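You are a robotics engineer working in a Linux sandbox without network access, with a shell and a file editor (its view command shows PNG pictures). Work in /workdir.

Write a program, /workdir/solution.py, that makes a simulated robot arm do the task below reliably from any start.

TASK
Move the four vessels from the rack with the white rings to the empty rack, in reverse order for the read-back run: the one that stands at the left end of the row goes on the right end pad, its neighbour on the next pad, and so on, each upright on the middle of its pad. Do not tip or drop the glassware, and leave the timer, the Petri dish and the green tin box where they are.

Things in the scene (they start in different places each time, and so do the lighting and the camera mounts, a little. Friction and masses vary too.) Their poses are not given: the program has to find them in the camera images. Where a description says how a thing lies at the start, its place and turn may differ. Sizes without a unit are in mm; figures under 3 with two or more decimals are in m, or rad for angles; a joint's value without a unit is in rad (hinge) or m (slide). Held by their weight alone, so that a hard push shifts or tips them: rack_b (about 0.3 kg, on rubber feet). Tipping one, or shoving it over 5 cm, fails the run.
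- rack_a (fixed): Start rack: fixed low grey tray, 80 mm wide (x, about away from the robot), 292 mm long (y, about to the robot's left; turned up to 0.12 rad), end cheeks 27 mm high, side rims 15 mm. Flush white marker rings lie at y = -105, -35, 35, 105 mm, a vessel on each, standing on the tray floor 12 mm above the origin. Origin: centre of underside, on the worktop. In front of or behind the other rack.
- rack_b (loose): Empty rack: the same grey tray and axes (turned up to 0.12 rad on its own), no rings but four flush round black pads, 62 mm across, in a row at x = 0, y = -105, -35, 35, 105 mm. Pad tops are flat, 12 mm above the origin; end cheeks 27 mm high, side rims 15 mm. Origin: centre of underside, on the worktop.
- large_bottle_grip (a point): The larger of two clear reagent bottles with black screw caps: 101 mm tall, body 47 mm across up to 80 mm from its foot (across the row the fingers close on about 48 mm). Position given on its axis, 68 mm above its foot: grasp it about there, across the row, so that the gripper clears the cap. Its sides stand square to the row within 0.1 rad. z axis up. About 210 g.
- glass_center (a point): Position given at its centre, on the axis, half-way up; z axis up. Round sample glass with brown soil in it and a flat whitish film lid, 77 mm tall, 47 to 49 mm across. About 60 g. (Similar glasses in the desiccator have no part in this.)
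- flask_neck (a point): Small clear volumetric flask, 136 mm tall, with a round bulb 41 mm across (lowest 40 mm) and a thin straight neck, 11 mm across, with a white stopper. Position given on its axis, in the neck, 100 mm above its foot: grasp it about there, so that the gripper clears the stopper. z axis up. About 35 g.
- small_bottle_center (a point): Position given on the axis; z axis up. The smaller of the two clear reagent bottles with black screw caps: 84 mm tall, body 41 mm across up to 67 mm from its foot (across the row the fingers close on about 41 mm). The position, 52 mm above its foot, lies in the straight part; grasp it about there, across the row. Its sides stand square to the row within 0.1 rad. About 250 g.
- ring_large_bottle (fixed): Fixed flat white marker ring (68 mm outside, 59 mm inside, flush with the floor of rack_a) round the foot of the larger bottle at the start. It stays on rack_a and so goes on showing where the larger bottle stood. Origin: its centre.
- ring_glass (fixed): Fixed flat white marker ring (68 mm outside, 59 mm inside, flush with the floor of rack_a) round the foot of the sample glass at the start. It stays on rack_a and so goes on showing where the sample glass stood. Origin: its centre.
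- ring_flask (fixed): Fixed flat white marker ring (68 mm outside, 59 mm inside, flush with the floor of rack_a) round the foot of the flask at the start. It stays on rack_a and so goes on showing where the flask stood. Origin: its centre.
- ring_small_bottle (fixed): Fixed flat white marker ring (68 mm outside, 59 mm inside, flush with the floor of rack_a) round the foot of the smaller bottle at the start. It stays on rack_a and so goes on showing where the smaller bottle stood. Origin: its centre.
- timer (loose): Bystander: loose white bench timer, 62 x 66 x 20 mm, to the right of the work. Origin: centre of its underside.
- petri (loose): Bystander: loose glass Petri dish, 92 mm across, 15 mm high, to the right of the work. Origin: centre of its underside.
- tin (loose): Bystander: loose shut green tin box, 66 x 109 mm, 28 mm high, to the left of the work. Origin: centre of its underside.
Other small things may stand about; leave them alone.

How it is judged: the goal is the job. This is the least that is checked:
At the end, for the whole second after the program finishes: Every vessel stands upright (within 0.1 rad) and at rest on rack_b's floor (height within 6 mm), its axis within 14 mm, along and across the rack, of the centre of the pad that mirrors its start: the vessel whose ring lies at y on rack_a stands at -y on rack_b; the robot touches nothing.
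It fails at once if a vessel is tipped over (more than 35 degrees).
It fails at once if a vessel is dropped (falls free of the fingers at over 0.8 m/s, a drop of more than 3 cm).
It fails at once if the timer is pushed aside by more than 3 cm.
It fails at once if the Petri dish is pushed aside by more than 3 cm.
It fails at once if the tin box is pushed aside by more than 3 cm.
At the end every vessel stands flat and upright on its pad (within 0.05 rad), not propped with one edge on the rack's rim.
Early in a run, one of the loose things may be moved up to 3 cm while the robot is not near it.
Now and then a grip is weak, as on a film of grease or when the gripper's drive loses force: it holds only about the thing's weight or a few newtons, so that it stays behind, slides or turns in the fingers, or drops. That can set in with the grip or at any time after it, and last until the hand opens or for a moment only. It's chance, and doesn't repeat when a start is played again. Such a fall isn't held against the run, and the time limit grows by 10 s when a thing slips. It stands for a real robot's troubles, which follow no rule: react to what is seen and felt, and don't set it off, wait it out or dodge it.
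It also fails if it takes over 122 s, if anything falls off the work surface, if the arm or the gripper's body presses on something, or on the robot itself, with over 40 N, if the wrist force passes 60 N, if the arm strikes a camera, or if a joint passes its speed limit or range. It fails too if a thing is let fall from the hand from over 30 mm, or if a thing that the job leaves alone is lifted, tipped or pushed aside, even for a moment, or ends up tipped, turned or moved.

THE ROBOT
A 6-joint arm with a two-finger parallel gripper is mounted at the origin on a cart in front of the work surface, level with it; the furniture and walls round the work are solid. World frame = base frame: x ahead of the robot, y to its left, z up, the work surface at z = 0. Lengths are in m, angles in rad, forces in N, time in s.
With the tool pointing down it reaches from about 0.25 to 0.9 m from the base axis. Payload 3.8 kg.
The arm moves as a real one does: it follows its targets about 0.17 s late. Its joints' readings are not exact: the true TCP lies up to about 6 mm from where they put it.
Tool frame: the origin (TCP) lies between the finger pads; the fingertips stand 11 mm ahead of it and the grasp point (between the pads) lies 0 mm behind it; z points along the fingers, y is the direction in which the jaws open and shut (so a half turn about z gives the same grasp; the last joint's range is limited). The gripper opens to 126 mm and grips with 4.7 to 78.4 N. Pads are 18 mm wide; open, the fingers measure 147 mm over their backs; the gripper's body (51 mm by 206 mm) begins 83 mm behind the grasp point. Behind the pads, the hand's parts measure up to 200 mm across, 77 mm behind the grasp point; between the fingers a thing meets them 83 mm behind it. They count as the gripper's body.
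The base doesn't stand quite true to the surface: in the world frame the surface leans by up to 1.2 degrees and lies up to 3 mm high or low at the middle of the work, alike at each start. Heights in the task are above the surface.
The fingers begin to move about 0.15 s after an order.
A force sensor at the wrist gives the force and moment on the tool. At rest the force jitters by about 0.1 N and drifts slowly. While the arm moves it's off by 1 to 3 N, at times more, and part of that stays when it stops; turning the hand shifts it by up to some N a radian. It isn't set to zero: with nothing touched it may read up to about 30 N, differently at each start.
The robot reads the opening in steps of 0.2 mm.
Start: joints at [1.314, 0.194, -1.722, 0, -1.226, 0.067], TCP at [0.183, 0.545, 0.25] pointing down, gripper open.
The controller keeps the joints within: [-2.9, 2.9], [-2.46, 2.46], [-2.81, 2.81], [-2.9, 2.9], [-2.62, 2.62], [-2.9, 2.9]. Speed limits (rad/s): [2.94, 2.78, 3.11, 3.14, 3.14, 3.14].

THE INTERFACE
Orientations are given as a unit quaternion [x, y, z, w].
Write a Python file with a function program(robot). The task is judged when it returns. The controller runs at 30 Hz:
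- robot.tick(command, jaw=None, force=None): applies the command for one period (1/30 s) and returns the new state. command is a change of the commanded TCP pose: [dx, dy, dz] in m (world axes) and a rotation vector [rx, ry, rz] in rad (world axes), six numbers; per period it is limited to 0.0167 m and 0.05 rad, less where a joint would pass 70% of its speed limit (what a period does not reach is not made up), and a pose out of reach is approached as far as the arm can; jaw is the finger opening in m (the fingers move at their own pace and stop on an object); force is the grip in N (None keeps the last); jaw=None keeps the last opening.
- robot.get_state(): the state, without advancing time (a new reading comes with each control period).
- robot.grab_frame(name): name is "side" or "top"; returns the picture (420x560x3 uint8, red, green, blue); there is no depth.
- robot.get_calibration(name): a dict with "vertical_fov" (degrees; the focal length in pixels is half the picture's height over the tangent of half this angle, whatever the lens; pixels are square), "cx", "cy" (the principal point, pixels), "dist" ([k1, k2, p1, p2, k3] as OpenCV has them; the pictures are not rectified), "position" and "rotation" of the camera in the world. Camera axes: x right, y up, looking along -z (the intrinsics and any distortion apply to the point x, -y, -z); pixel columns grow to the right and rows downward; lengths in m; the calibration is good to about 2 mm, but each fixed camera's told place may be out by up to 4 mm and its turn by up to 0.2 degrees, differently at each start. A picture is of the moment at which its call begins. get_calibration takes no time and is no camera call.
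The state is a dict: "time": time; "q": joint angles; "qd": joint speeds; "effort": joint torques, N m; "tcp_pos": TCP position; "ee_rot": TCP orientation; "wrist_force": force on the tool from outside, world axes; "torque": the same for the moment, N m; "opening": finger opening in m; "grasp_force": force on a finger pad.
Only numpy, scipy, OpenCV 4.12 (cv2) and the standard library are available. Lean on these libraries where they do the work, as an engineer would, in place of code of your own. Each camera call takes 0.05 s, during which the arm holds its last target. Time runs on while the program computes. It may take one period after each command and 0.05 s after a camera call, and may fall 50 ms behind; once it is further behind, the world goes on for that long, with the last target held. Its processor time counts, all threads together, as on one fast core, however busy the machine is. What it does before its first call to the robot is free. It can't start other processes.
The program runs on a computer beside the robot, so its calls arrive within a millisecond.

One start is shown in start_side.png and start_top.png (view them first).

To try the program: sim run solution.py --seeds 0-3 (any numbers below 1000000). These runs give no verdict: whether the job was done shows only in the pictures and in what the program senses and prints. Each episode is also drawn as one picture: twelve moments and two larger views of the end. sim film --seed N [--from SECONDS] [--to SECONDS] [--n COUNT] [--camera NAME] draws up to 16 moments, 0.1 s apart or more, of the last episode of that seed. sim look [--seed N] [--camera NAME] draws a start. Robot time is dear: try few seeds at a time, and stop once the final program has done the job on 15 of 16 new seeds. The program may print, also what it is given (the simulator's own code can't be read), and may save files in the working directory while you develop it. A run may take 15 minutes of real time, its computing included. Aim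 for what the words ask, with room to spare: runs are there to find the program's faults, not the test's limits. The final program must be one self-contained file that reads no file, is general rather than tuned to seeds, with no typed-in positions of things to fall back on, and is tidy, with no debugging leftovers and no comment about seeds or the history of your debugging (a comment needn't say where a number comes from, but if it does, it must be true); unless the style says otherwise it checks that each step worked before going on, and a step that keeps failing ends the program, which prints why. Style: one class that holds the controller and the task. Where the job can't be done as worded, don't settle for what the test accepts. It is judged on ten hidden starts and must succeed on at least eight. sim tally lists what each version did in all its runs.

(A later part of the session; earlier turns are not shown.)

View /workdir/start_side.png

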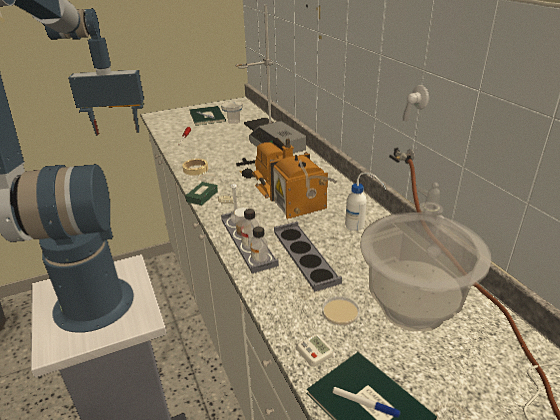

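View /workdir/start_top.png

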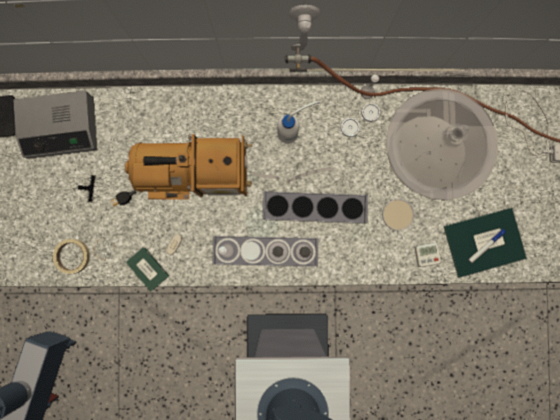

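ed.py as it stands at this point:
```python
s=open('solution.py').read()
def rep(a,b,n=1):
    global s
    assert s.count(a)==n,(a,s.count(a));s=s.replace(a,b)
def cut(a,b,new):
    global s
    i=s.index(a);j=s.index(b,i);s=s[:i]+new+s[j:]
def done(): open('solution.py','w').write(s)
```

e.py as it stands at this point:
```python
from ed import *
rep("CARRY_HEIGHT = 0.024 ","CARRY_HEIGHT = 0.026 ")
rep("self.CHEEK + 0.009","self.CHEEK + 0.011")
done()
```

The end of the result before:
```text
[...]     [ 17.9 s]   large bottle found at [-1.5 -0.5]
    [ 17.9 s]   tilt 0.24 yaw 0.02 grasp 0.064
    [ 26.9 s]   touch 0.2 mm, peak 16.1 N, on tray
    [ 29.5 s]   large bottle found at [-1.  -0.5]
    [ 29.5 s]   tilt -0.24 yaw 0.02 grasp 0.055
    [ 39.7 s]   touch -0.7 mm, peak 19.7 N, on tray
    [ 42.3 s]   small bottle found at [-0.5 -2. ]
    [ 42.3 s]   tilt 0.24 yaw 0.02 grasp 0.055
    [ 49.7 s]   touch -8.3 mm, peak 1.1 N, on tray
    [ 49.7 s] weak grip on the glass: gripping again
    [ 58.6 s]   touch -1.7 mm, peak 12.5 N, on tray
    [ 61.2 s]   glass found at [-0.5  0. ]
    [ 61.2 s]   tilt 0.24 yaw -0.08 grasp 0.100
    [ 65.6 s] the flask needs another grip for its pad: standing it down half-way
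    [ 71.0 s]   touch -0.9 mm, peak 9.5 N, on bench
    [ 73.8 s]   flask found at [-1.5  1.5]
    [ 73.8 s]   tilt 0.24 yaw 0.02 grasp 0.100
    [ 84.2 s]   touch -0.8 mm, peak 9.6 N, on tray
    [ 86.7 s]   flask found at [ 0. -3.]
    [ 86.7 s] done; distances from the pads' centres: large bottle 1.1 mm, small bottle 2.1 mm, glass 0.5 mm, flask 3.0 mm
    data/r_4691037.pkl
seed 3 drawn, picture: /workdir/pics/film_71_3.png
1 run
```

```bash
cd /workdir && awk 'length>120{print FILENAME":"NR}' solution.py; python3 -m pyflakes solution.py 2>&1 | head; sed -n 1,112p solution.py; sed -n '/def crowding/,/def refuge/p' solution.py; sed -n '/def pick/,/def follow(/p' solution.py
```

View /workdir/pics/film_71_3.png

```text
"""Move four vessels from the ringed rack to the empty rack, in reverse order.

Both cameras are first registered on the hand, so that what they show is in the arm's own
coordinates. Each vessel is then carried just above the rims, round its neighbours, so that one
which slips lands on its foot, still between the fingers. The side camera watches it on the way;
if the grip fails, the vessel is stood on the nearest flat spot, found again and gripped afresh.
The jaws lie across the rows, except where the hand's long body must turn or lean away from tall
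apparatus. It leans about the jaw axis, from before it grips, so the vessel stays upright.

A rack's pose is (x, y, yaw). A vessel's place is the centre of its foot. Units: m, rad, N, s.
"""
from itertools import permutations, product
from types import SimpleNamespace

import cv2
import numpy as np
from scipy.ndimage import binary_fill_holes, distance_transform_edt, map_coordinates, minimum_filter1d
from scipy.optimize import minimize
from scipy.spatial.transform import Rotation


class RackTransfer:
    """The arm's controller, the perception and the task."""

    PERIOD = 1 / 30
    UP = np.array([0.0, 0.0, 1.0])
    CIRCLE = np.array([[np.cos(a), np.sin(a), 0.0] for a in np.arange(24) * np.pi / 12])

    # Racks.
    SLOTS = np.array([-0.105, -0.035, 0.035, 0.105])
    RACK_HALF = np.array([0.040, 0.146])
    FLOOR, CHEEK = 0.012, 0.027

    # Vessels; heights are above the foot and include the "head": the cap, lid or stopper. head_z is
    # the height of its outline as seen from above, edge_z that of its lower edge as seen from the side.
    # The bottles have dark heads and a square section, of which radius is half the side.
    KINDS = {
        "large bottle": dict(height=0.120, radius=0.024, width=0.048, grasp=0.064, grip=16, bottle=True,
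                             head_radius=0.013, head_z=0.112, edge_z=0.092),
        "small bottle": dict(height=0.103, radius=0.021, width=0.041, grasp=0.055, grip=16, bottle=True,
                             head_radius=0.013, head_z=0.094, edge_z=0.075),
        "glass": dict(height=0.077, radius=0.0245, width=0.048, grasp=0.055, grip=10, bottle=False,
                      head_radius=0.0245, head_z=0.075, edge_z=0.057),
        "flask": dict(height=0.136, radius=0.0205, width=0.011, grasp=0.100, grip=10, bottle=False,
                      head_radius=0.008, head_z=0.132, edge_z=0.125),
    }
    HIGHEST_BODY_GRASP = 0.065

    # Hand. Its white back face is the mark on which the cameras are registered.
    BACK_CENTRE = np.array([0.0, 0.004, -0.185])    # tool frame; y was measured from where vessels land
    BACK_HALF = np.array([0.023, 0.0973])
    BODY_HALF = np.array([0.103, 0.0255])
    BODY_SETBACK = 0.077
    FINGER_THICKNESS, PAD_HALF_WIDTH = 0.012, 0.010

    # The hand's yaw is the heading of its jaw axis. Beyond MAX_YAW the last joint runs out of range.
    TURNS = np.arange(-18, 9) * np.pi / 32
    MAX_YAW = 0.75
    TILTS = np.linspace(-0.36, 0.36, 7)
    MAP_CENTRE, MAP_REACH, MAP_STEP = np.array([0.55, 0.0, 0.18]), 0.44, 0.004
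    MAP_YAWS = np.linspace(-1.9, 0.8, 28)

    TRAVEL_Z = 0.19          # the fingertips clear every vessel
    PARK_X = 0.27            # the arm hides neither rack
    CARRY_HEIGHT = 0.026     # foot above the worktop
    CARRY_SPEED = 0.07
    BUMP_FORCE = 6.0
    MARGIN_STEP = 0.006
    SLIDE_LIMIT = 0.0045
    TOLERANCE = 0.007
    TRIES = 5

    def __init__(self, robot):
        self.robot = robot
        self.state = robot.get_state()
        self.target = np.array(self.state["tcp_pos"], float)
        self.target_rot = Rotation.from_quat(self.state["ee_rot"])
        jaw_axis = self.target_rot.as_matrix()[:, 1]
        self.yaw, self.tilt = np.arctan2(jaw_axis[1], jaw_axis[0]), 0.0
        self.margin = 0.013    # between the hand's body and the apparatus; it grows after a bump
        self.cameras = {name: self.camera(name) for name in ("top", "side")}
        self.normal, self.level = self.UP.copy(), 0.0    # the worktop: normal @ point = level
        self.rack_a = self.rack_b = self.first_top = self.room = self.hold = None
        self.vessels = []

    def say(self, text):
        print(f"[{self.state['time']:5.1f} s] {text}")

    # ------------------------------------------------------------------ geometry

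    @staticmethod
    def axes(yaw):
        """Rows: the directions across and along a row that is turned by yaw."""
        return np.array([[np.cos(yaw), np.sin(yaw), 0.0], [-np.sin(yaw), np.cos(yaw), 0.0]])

    @staticmethod
    def rising(yaws, tilt):
        """The hand's axis from the TCP backwards, per unit of height."""
        return np.stack(np.broadcast_arrays(-np.tan(tilt) * np.sin(yaws), np.tan(tilt) * np.cos(yaws), 1.0), -1)

    def drawn_back(self, point, yaw, tilt):
        """Where the hand's axis through the point reaches travelling height."""
        return point + (self.TRAVEL_Z - point[2]) * self.rising(yaw, tilt)

    @staticmethod
    def grid(centre, reach, step):
        """A level square of points."""
        k = np.arange(-reach, reach + step / 2, step)
        return centre + np.stack(np.broadcast_arrays(k[:, None], k[None, :], 0.0), -1)

    def above_worktop(self, points, height):
        xy = points[..., :2]
    def crowding(self, points, yaws, tilt):
        """By how much the hand's body lacks its margin from the apparatus."""
        layers = np.interp(yaws, self.MAP_YAWS, np.arange(len(self.MAP_YAWS)))
        room = np.inf
        for height in (self.BODY_SETBACK, 0.14):    # its underside, and about the top of the apparatus
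            cells = (points + height * self.rising(yaws, tilt) - self.MAP_CENTRE + self.MAP_REACH) / self.MAP_STEP
            index = np.broadcast_arrays(layers, cells[..., 0], cells[..., 1])
            room = np.minimum(room, map_coordinates(self.room, index, order=1, mode="nearest"))
        return np.maximum(self.margin - room, 0)

    def stances(self, vessel, point, square, tilt):
        """Yaws of the hand for gripping or letting go at a point, and their costs.

        It needs room for the body and the open fingers. A bottle should besides be met, and set
        down, square: at the yaw given, or a quarter turn from it.
        """
        yaws = np.minimum(self.out_of_square(square) + self.TURNS, self.MAX_YAW)
        skews = self.out_of_square(yaws - square)
        cost = 3 * self.crowding(point, yaws, tilt) + 0.008 * np.abs(yaws) + vessel.bottle * 0.035 * np.abs(skews)
        cost += 6 * np.maximum(self.lowest_tcp(vessel, point, yaws, tilt) - point[2] - self.highest_grasp(vessel), 0)
        for other in self.others(vessel):
            gap = self.gap(vessel, other, point, yaws, skews, self.open_width(vessel, skews))
            cost += 6 * np.maximum(0.006 - gap, 0)
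        return yaws, cost

    def highest_grasp(self, vessel):
        return max(vessel.grasp, self.HIGHEST_BODY_GRASP)

    def plan_grasp(self, vessel):
        """How to hold the vessel, so that the hand fits both where it stands and at its pad.

        If no one tilt suits both, the hold is marked as a relay: it is changed half-way.
        """
        ends, squares = np.array([vessel.foot, self.pad(vessel)]), (vessel.yaw, self.rack_b[2])
        yaws, costs = np.array([[self.stances(vessel, end, square, tilt) for end, square in zip(ends, squares)]
                                for tilt in self.TILTS]).transpose(2, 0, 1, 3)
        yaws = np.take_along_axis(yaws, costs.argmin(-1)[..., None], -1)[..., 0]
        costs = costs.min(-1) + 0.03 * np.abs(self.TILTS)[:, None]
        regret = costs - costs.min(0)
        relay = regret.sum(1).min() > 0.025
        best = (regret @ [1, not relay]).argmin()
        needed = (self.lowest_tcp(vessel, ends, yaws[best], self.TILTS[best]) - ends[:, 2]).max()
        return SimpleNamespace(yaw=yaws[best, 0], tilt=self.TILTS[best], relay=relay,
                               grasp=np.clip(needed, vessel.grasp, self.highest_grasp(vessel)),
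                               skew=vessel.bottle * self.out_of_square(yaws[best, 0] - vessel.yaw))

    def gap(self, vessel, other, points, yaws, skews, openings):
        """Room between another vessel and this one with the fingers beside it, by separating axes."""
        yaws, skews, openings = (np.asarray(values)[..., None] for values in (yaws, skews, openings))
        angles = np.arange(12) * np.pi / 12
        fingers = (openings / 2 + self.FINGER_THICKNESS) * np.abs(np.cos(angles)) + self.PAD_HALF_WIDTH * np.sin(angles)
        own = np.maximum(fingers, self.reach(vessel, angles + skews))
        offsets, headings = other.foot - points, yaws + angles
        apart = np.abs(offsets[..., :1] * np.cos(headings) + offsets[..., 1:2] * np.sin(headings))
        return (apart - own - self.reach(other, headings - other.yaw)).max(-1)

    def box_gap(self, vessel, offsets, half, yaws):
        """Room between the vessel, turned by yaws, and a rectangle that lies about square to the rows."""
        if vessel.bottle:
            return self.box_distance(offsets, half + self.reach(vessel, yaws)[..., None])
        return np.maximum(self.box_distance(offsets, half) - vessel.radius, 0)

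    def cheek_gap(self, vessel, points, yaws):
        return np.min([self.box_gap(vessel, np.abs(self.in_rack_frame(rack, points)) - [0, self.RACK_HALF[1] - 0.003],
                                    np.array([self.RACK_HALF[0], 0.003]), yaws - rack[2])
                       for rack in (self.rack_a, self.rack_b)], 0)

    def footing(self, vessel, points, yaws):
        """Two masks: where the vessel, turned by yaws, would stand flat in a tray, and where on the worktop."""
        in_tray, off_racks, sides = False, True, 1
        for rack in (self.rack_a, self.rack_b):
            offsets = self.in_rack_frame(rack, points)
            play = np.maximum(self.RACK_HALF - self.reach(vessel, yaws - rack[2])[..., None] - 0.007, 0.002)
            in_tray = in_tray | (np.abs(offsets) < play).all(-1)
            off_racks = off_racks & (self.box_gap(vessel, offsets, self.RACK_HALF, yaws - rack[2]) > 0.004)
            sides = sides * offsets[..., 0]
        return in_tray, off_racks & (sides < 0)    # only between the racks

    def lowest_tcp(self, vessel, points, yaws, tilt):
        """The least TCP height at the points that keeps the hand's body above the other vessels."""
        lowest, cos, sin = -np.inf, np.cos(yaws), np.sin(yaws)
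        for other in self.others(vessel):
            dx, dy = other.foot[0] - points[..., 0], other.foot[1] - points[..., 1]
            offsets = np.stack([cos * dx + sin * dy, cos * dy - sin * dx], -1)
            beside = self.box_distance(offsets - [0, self.BODY_SETBACK * np.tan(tilt)], self.BODY_HALF)
            clear = other.foot[2] + other.height + 0.005 - self.BODY_SETBACK + np.tan(tilt) * offsets[..., 1]
            lowest = np.where(beside < other.head_radius + 0.008, np.maximum(lowest, clear), lowest)
        return lowest

    def steer(self, path, options, last_costs):
        """The yaws along a path that keep the hand's body clearest, by dynamic programming."""
        knots = np.arange(0, len(path), 2)
        costs = self.crowding(path[knots, None], options, self.tilt) + 0.0002 * np.abs(options)
        costs[0] += np.abs(options - self.yaw)
        costs[-1] += last_costs
        for before, row in zip(costs, costs[1:]):
            row += minimum_filter1d(before, 3)
        picks = [costs[-1].argmin()]
        for row in costs[-2::-1]:
            first = max(picks[0] - 1, 0)
            picks.insert(0, first + row[first:picks[0] + 2].argmin())
        return np.interp(np.arange(len(path)), knots, np.r_[self.yaw, options[picks[1:]]])

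    def plan_along(self, vessel, path, options, last_costs):
        """Heights and yaws for a path over the worktop: its cost, and rows of (x, y, z, yaw) of the foot."""
        arc = np.r_[0, np.cumsum(np.linalg.norm(np.diff(path, axis=0), axis=1))]
        yaws = self.steer(path, options, last_costs)
        skew = self.skew(vessel)
        height = np.where(self.cheek_gap(vessel, path, yaws - skew) < 0.006, self.CHEEK + 0.011, self.CARRY_HEIGHT)
        height = np.maximum(height, self.lowest_tcp(vessel, path, yaws, self.tilt) - self.hold.grasp - path[:, 2])
        squeeze = 2 * self.crowding(path, yaws, self.tilt).max() + np.interp(yaws[-1], options, last_costs)
        for other in self.others(vessel):
            gap = self.gap(vessel, other, path, yaws, skew, self.hold.opening)
            squeeze += max(0.016 - gap.min(), 0)
            height = np.maximum(height, (gap < 0.006) * (self.FLOOR + other.height + 0.01))
        over_rim = ~np.any(self.footing(vessel, path, yaws - skew), 0)
        cost = 10 * (height.max() + squeeze) + 0.1 * np.abs(yaws).max() + np.diff(arc) @ (1 + over_rim[1:])
        ramped = (height - np.maximum(np.abs(arc[:, None] - arc) - 0.008, 0)).max(1)
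        return cost, np.c_[path + ramped[:, None] * self.UP, yaws]

    def route(self, vessel):
        """The foot's way to above its pad, in two parts: out of its row and along the lane; into the rack."""
        start, goal = self.held_foot(), self.pad(vessel)
        toward_b = np.sign(self.rack_b[0] - self.rack_a[0])
        out_of, into = (toward_b * self.axes(rack[2])[0] for rack in (self.rack_a, self.rack_b))
        lanes = np.array([0.0, 0.018, 0.035, 0.047, 0.059, 0.071, 0.083, 0.095])
        over_b = abs(self.in_rack_frame(self.rack_b, start)[0]) < self.RACK_HALF[0]
        stances = self.stances(vessel, goal, self.rack_b[2] + self.skew(vessel), self.tilt)
        options = []
        for out, back in product(-lanes if over_b else np.r_[-0.03, -0.015, lanes], lanes):
            corners = [start, start + out * out_of, goal - back * into, goal]
            legs = [np.linspace(a, b, int(np.linalg.norm(b - a) / 0.004) + 2) for a, b in zip(corners, corners[1:])]
            cost, poses = self.plan_along(vessel, self.above_worktop(np.concatenate(legs), 0.0), *stances)
            if not over_b:    # by preference, the last look at the rack is taken from outside it
                cost += 5 * max(0.047 - back, 0)
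            options.append((cost, np.split(poses, [len(legs[0]) + len(legs[1])])))
        return min(options, key=lambda option: option[0])[1]

    def refuge(self, vessel):
    def pick(self, vessel):
        """Grip the vessel and lift it clear of the rims; False if it is left standing."""
        self.hold = hold = self.plan_grasp(vessel)
        grasp_point = vessel.foot + hold.grasp * self.UP
        self.move(self.drawn_back(grasp_point, hold.yaw, hold.tilt), hold.yaw, hold.tilt, speed=0.4,
                  jaw=float(self.open_width(vessel, hold.skew)), force=vessel.grip)
        for _ in range(3):
            if not self.move(grasp_point, speed=0.14, unloaded=self.wait(0.15)):
                self.margin += self.MARGIN_STEP
                self.say(f"the hand met something on its way down to the {vessel.name}")
                return False
            self.wait(0.15)
            self.ease_jaws(vessel.width - 0.005)
            self.wait(0.4, jaw=0.0)
            hold.opening = self.state["opening"]
            if not vessel.width - 0.009 < hold.opening < 1.42 * vessel.width + 0.003:
                self.say(f"the fingers missed the {vessel.name}")
                self.release(vessel)
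                return False
            heights = vessel.edge_z + 0.001 * np.arange(-10, 11)
            edges = self.edges_in_hand(vessel, heights)
            hold.edge_z, hold.edge_strength = heights[edges.argmax()], edges.max()
            if self.grip_feels_firm(vessel):
                self.move(self.above_worktop(vessel.foot, self.CARRY_HEIGHT + hold.grasp), speed=0.04)
                self.wait(0.3)
                if self.grip_feels_firm(vessel) and self.grip_looks_firm(vessel):
                    return True
                self.lower(vessel.foot)
            self.say(f"weak grip on the {vessel.name}: gripping again")
            self.release(vessel)
        return False

    def follow(self, vessel, poses):
```

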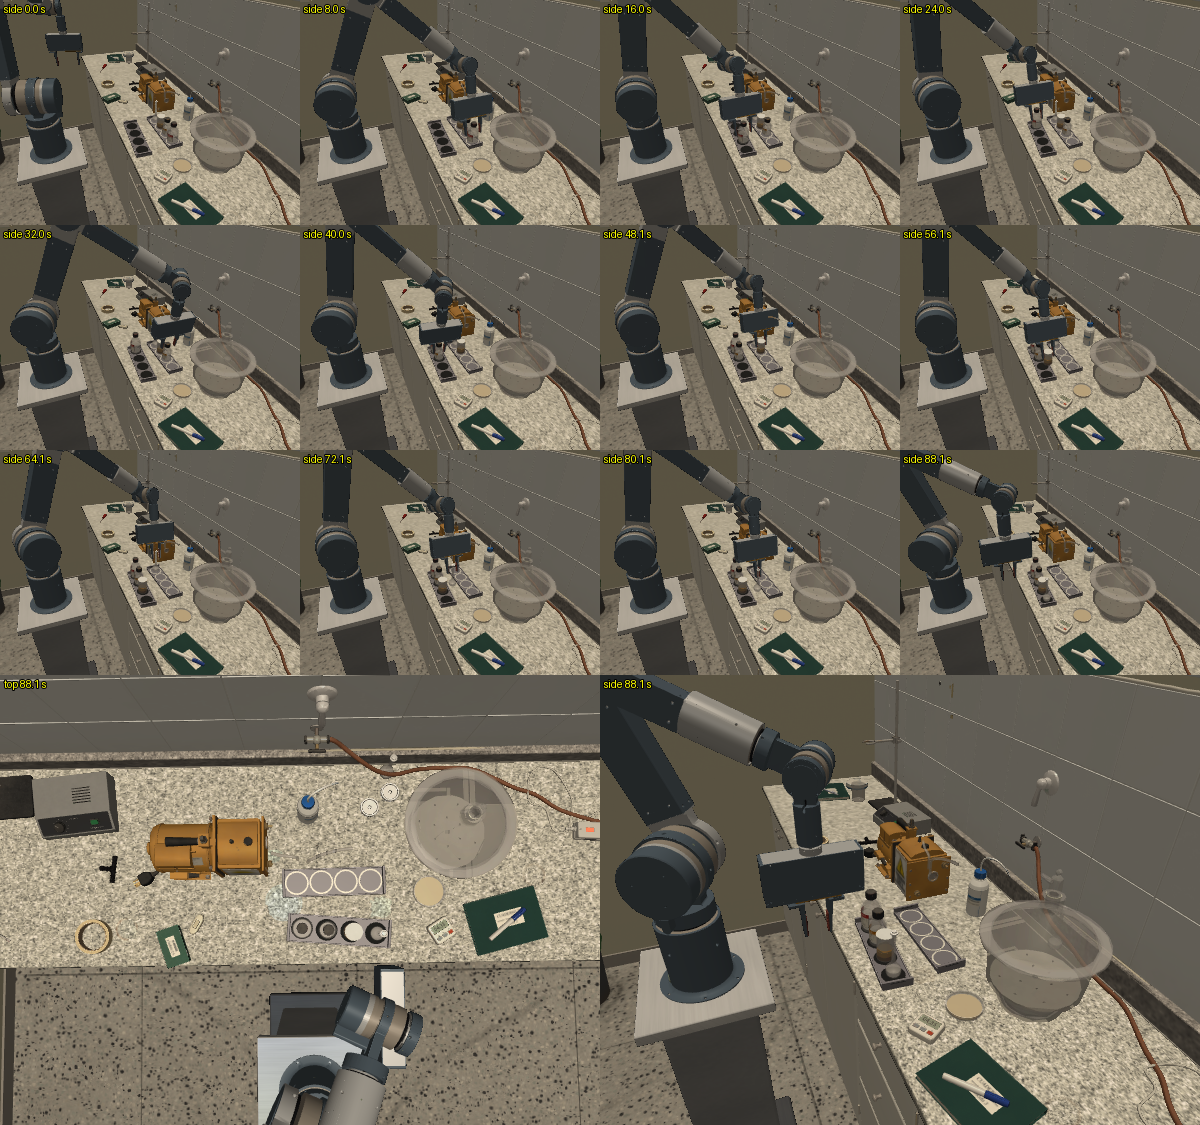

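```bash
cd /workdir && cat > e.py <<'E'
from ed import *
rep('''Beyond MAX_YAW the last joint runs out of range.
''','''Beyond MAX_YAW the last joint runs out of range.
    # Its tilt is the lean about that axis, to the left at yaw 0.
''')
rep("        It needs room for the body","        The hand needs room for its body")
done()
E
python3 e.py; sim run solution.py --seeds 200-207 2>&1 | tail -120
```

```text
seed 200: ran (103.26 s, 0.26 s of it while the program computed)
  peaks (forces smoothed over 0.04 s; joint_speed as a share of its limit): {'wrist_N': 20.53, 'joint_speed': 0.39}
  printed:
    [  3.2 s] from right to left: flask, large bottle, glass, small bottle
    [  5.0 s] the rack with the pads has moved 26 mm
    [ 13.1 s] slip while carrying the flask
    [101.9 s] stopped: the glass is not on its pad after 5 tries
seed 201: ran (61.37 s, 0.43 s of it while the program computed)
  peaks (forces smoothed over 0.04 s; joint_speed as a share of its limit): {'wrist_N': 19.04, 'joint_speed': 0.4}
  printed:
    [  3.0 s] from right to left: large bottle, flask, glass, small bottle
    [  4.9 s] the rack with the pads has moved 22 mm
    [ 60.0 s] done; distances from the pads' centres: large bottle 2.1 mm, flask 0.7 mm, glass 0.0 mm, small bottle 1.5 mm
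seed 202: ran (61.96 s, 0.53 s of it while the program computed)
  peaks (forces smoothed over 0.04 s; joint_speed as a share of its limit): {'wrist_N': 14.44, 'joint_speed': 0.4}
  printed:
    [  3.1 s] from right to left: glass, flask, small bottle, large bottle
    [  5.1 s] the rack with the pads has moved 20 mm
    [ 60.6 s] done; distances from the pads' centres: glass 2.1 mm, flask 1.8 mm, small bottle 2.1 mm, large bottle 2.5 mm
seed 203: ran (78.29 s, 0.33 s of it while the program computed)
  peaks (forces smoothed over 0.04 s; joint_speed as a share of its limit): {'wrist_N': 34.52, 'joint_speed': 0.4}
  printed:
    [  3.1 s] from right to left: large bottle, small bottle, flask, glass
    [  4.8 s] the rack with the pads has moved 21 mm
    [ 29.4 s] bump while carrying the small bottle
    [ 40.9 s] bump while carrying the small bottle
    [ 76.9 s] done; distances from the pads' centres: large bottle 0.7 mm, small bottle 4.3 mm, flask 1.0 mm, glass 3.9 mm
seed 204: ran (80.62 s, 0.48 s of it while the program computed)
  peaks (forces smoothed over 0.04 s; joint_speed as a share of its limit): {'wrist_N': 19.0, 'joint_speed': 0.55}
  printed:
    [  3.1 s] from right to left: glass, small bottle, large bottle, flask
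    [  5.0 s] the rack with the pads has moved 28 mm
    [ 62.9 s] slip while carrying the flask
    [ 79.2 s] done; distances from the pads' centres: glass 2.7 mm, small bottle 3.0 mm, large bottle 1.6 mm, flask 0.5 mm
seed 205: ran (67.2 s, 0.45 s of it while the program computed)
  peaks (forces smoothed over 0.04 s; joint_speed as a share of its limit): {'wrist_N': 18.83, 'joint_speed': 0.39}
  printed:
    [  3.1 s] from right to left: glass, flask, large bottle, small bottle
    [  5.0 s] the rack with the pads has moved 19 mm
    [ 51.5 s] weak grip on the small bottle: gripping again
    [ 65.8 s] done; distances from the pads' centres: glass 2.2 mm, flask 2.7 mm, large bottle 1.0 mm, small bottle 6.5 mm
seed 206: ran (64.85 s, 0.45 s of it while the program computed)
  peaks (forces smoothed over 0.04 s; joint_speed as a share of its limit): {'wrist_N': 10.56, 'joint_speed': 0.39}
  printed:
    [  3.1 s] from right to left: glass, flask, large bottle, small bottle
    [  5.0 s] the rack with the pads has moved 21 mm
    [ 57.9 s] slip while carrying the small bottle
    [ 63.5 s] done; distances from the pads' centres: glass 2.5 mm, flask 1.6 mm, large bottle 2.0 mm, small bottle 3.2 mm
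seed 207: ran (68.8 s, 0.43 s of it while the program computed)
  peaks (forces smoothed over 0.04 s; joint_speed as a share of its limit): {'wrist_N': 18.12, 'joint_speed': 0.39}
  printed:
    [  3.1 s] from right to left: glass, flask, small bottle, large bottle
    [  5.0 s] the rack with the pads has moved 17 mm
    [ 67.4 s] done; distances from the pads' centres: glass 0.7 mm, flask 0.7 mm, small bottle 2.1 mm, large bottle 2.9 mm
seed 200 drawn, picture: /workdir/pics/film_79_200.png
seed 201 drawn, picture: /workdir/pics/film_79_201.png
seed 202 drawn, picture: /workdir/pics/film_79_202.png
seed 203 drawn, picture: /workdir/pics/film_79_203.png
seed 204 drawn, picture: /workdir/pics/film_79_204.png
seed 205 drawn, picture: /workdir/pics/film_79_205.png
seed 206 drawn, picture: /workdir/pics/film_79_206.png
seed 207 drawn, picture: /workdir/pics/film_79_207.png
8 run
```

View /workdir/pics/film_79_200.png

View /workdir/pics/film_79_203.png

View /workdir/pics/film_79_205.png

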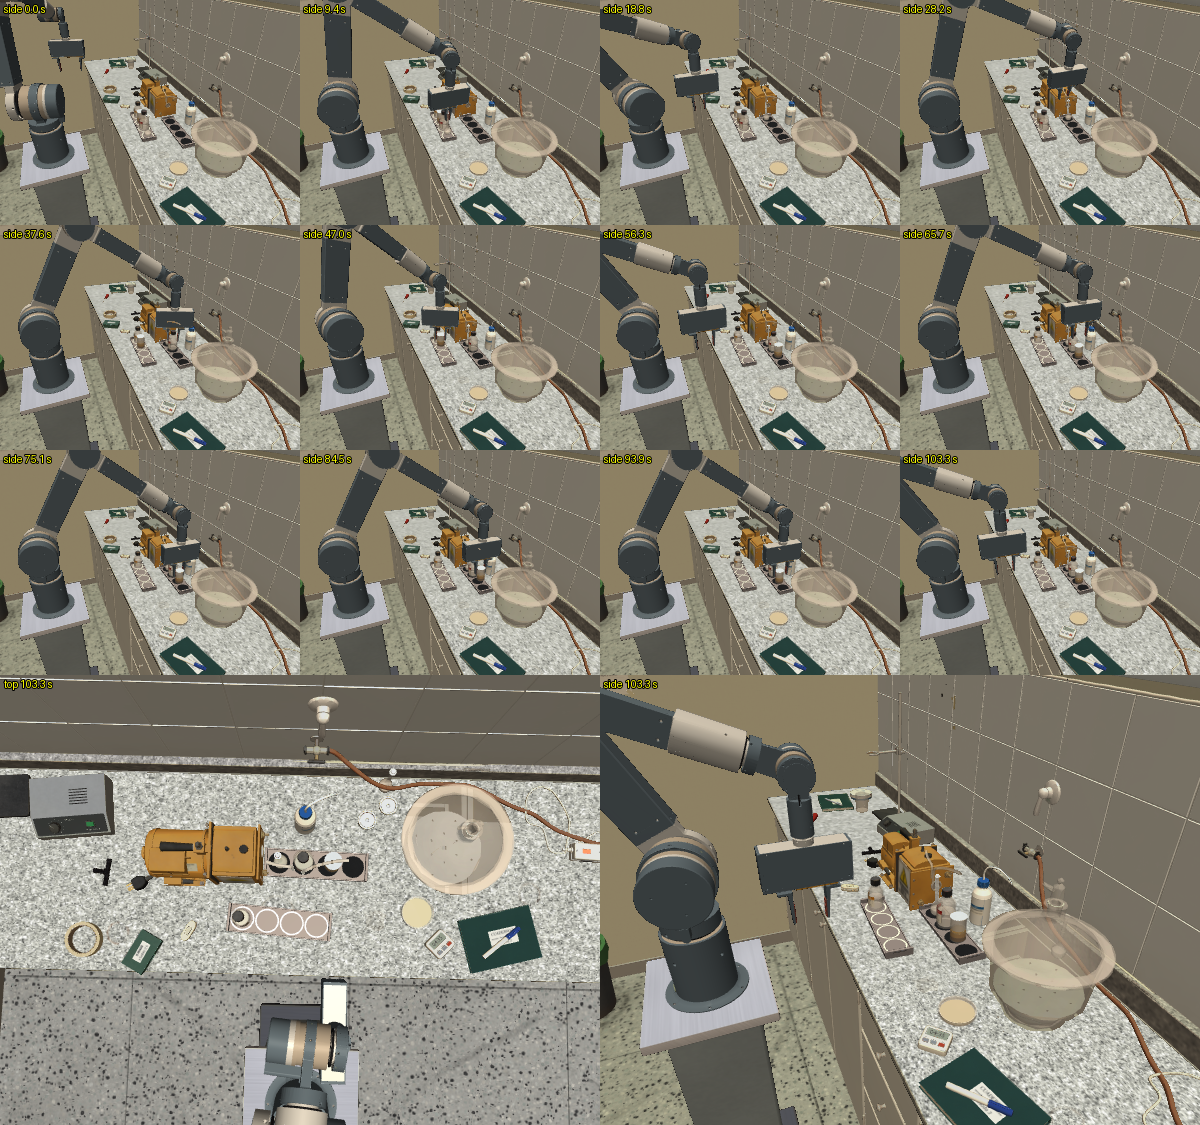

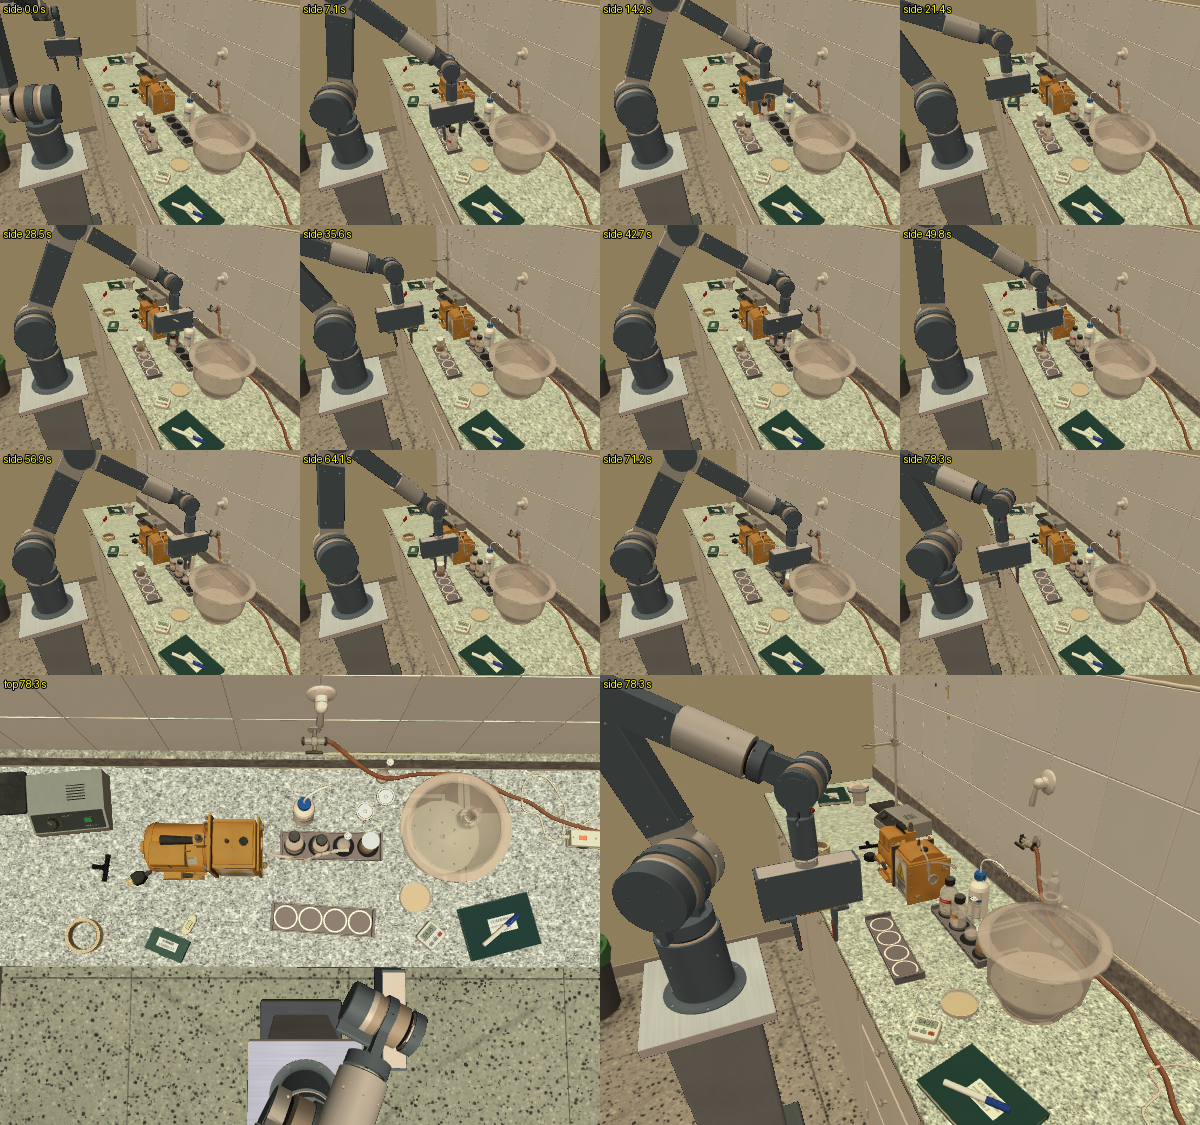

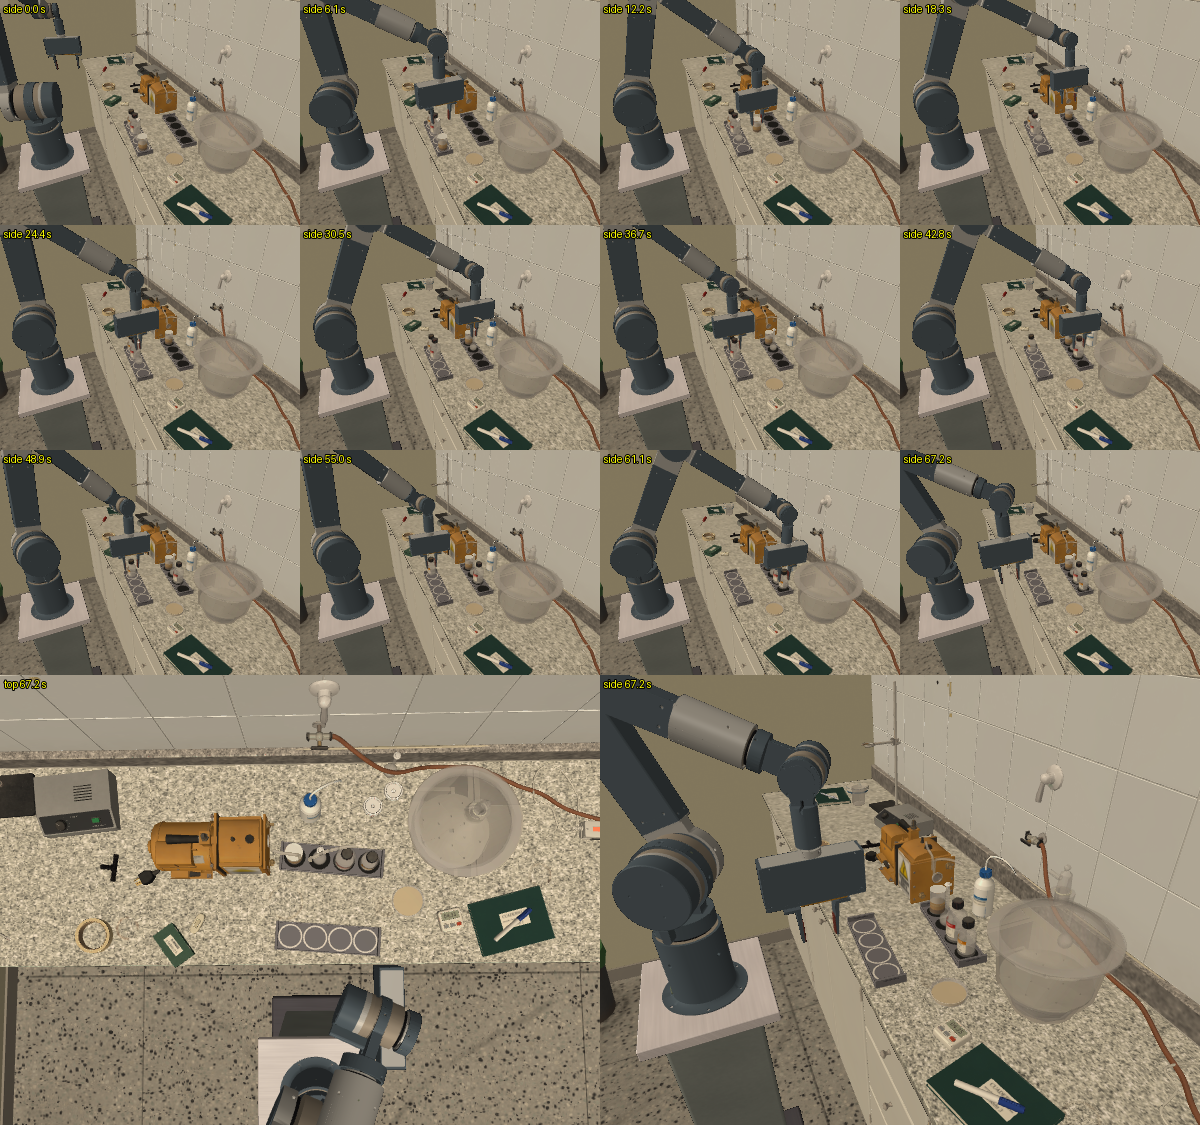

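```bash
cd /workdir && cp solution.py v_a.py; cat solution.py spy.py h4.py > dev.py && sim run dev.py --seeds 200,203,205 2>&1 | tail -120
```

```text
seed 200: ran (97.61 s, 0.53 s of it while the program computed)
  peaks (forces smoothed over 0.04 s; joint_speed as a share of its limit): {'wrist_N': 18.31, 'joint_speed': 0.41}
  printed:
    [  3.2 s] from right to left: flask, large bottle, glass, small bottle
    [  5.1 s] the rack with the pads has moved 26 mm
    [ 13.1 s] slip while carrying the flask
    [ 16.6 s]   touch -4.9 mm, peak 6.0 N, on tray
    [ 19.8 s]   flask found at [0.5 2.5]
    [ 27.4 s]   touch -0.5 mm, peak 5.2 N, on tray
    [ 30.6 s]   flask found at [-1.5  1.5]
    [ 35.6 s]   touch 12.0 mm, peak 4.1 N, on tray
    [ 35.6 s] weak grip on the large bottle: gripping again
    [ 43.9 s]   touch 4.9 mm, peak 5.4 N, on tray
    [ 47.1 s]   large bottle found at [1. 3.]
    [ 57.9 s]   touch 4.1 mm, peak 4.4 N, on tray
    [ 61.2 s]   glass found at [14.  9.]
    [ 64.0 s] the hand met something on its way down to the glass
    [ 66.4 s] the rack with the pads has moved 3 mm
    [ 74.5 s]   touch -1.0 mm, peak 4.1 N, on tray
    [ 77.8 s]   glass found at [2.5 1.5]
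    [ 92.8 s]   touch 1.1 mm, peak 4.0 N, on tray
    [ 96.1 s]   small bottle found at [-4.5  0. ]
    [ 96.1 s] done; distances from the pads' centres: flask 5.4 mm, large bottle 2.7 mm, glass 6.5 mm, small bottle 4.5 mm
    data/r_4650977.pkl
seed 203: ran (78.57 s, 0.32 s of it while the program computed)
  peaks (forces smoothed over 0.04 s; joint_speed as a share of its limit): {'wrist_N': 33.59, 'joint_speed': 0.4}
  printed:
    [  3.1 s] from right to left: large bottle, small bottle, flask, glass
    [  4.8 s] the rack with the pads has moved 21 mm
    [ 17.4 s]   touch 3.0 mm, peak 8.7 N, on tray
    [ 20.8 s]   large bottle found at [0.5 0.5]
    [ 29.4 s] bump while carrying the small bottle
    [ 31.6 s]   touch 1.7 mm, peak 9.1 N, on tray
    [ 35.0 s]   small bottle found at [0. 1.]
    [ 40.6 s] bump while carrying the small bottle
    [ 43.2 s]   touch 0.2 mm, peak 9.2 N, on tray
    [ 46.6 s]   small bottle found at [1.5 0. ]
    [ 56.9 s]   touch 0.7 mm, peak 7.6 N, on tray
    [ 60.2 s]   flask found at [-1.   0.5]
    [ 71.2 s] slip while carrying the glass
    [ 73.7 s]   touch 0.9 mm, peak 7.9 N, on tray
    [ 77.2 s]   glass found at [3.  2.5]
    [ 77.2 s] done; distances from the pads' centres: large bottle 0.7 mm, small bottle 5.7 mm, flask 1.1 mm, glass 3.9 mm
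    data/r_4380519.pkl
seed 205: ran (63.46 s, 0.64 s of it while the program computed)
  peaks (forces smoothed over 0.04 s; joint_speed as a share of its limit): {'wrist_N': 18.47, 'joint_speed': 0.39}
  printed:
    [  3.1 s] from right to left: glass, flask, large bottle, small bottle
    [  5.0 s] the rack with the pads has moved 19 mm
    [ 17.0 s]   touch 3.7 mm, peak 12.6 N, on tray
    [ 20.2 s]   glass found at [1.5 2.5]
    [ 30.3 s]   touch 2.3 mm, peak 9.0 N, on tray
    [ 33.4 s]   flask found at [ 3. -1.]
    [ 43.5 s]   touch 2.5 mm, peak 11.2 N, on tray
    [ 46.6 s]   large bottle found at [-1.5  0. ]
    [ 58.7 s]   touch 2.1 mm, peak 9.7 N, on tray
    [ 61.9 s]   small bottle found at [-2.5  3. ]
    [ 61.9 s] done; distances from the pads' centres: glass 2.9 mm, flask 3.2 mm, large bottle 1.5 mm, small bottle 3.9 mm
    data/r_4461699.pkl
seed 200 drawn, picture: /workdir/pics/film_82_200.png
seed 203 drawn, picture: /workdir/pics/film_82_203.png
seed 205 drawn, picture: /workdir/pics/film_82_205.png
3 run
```

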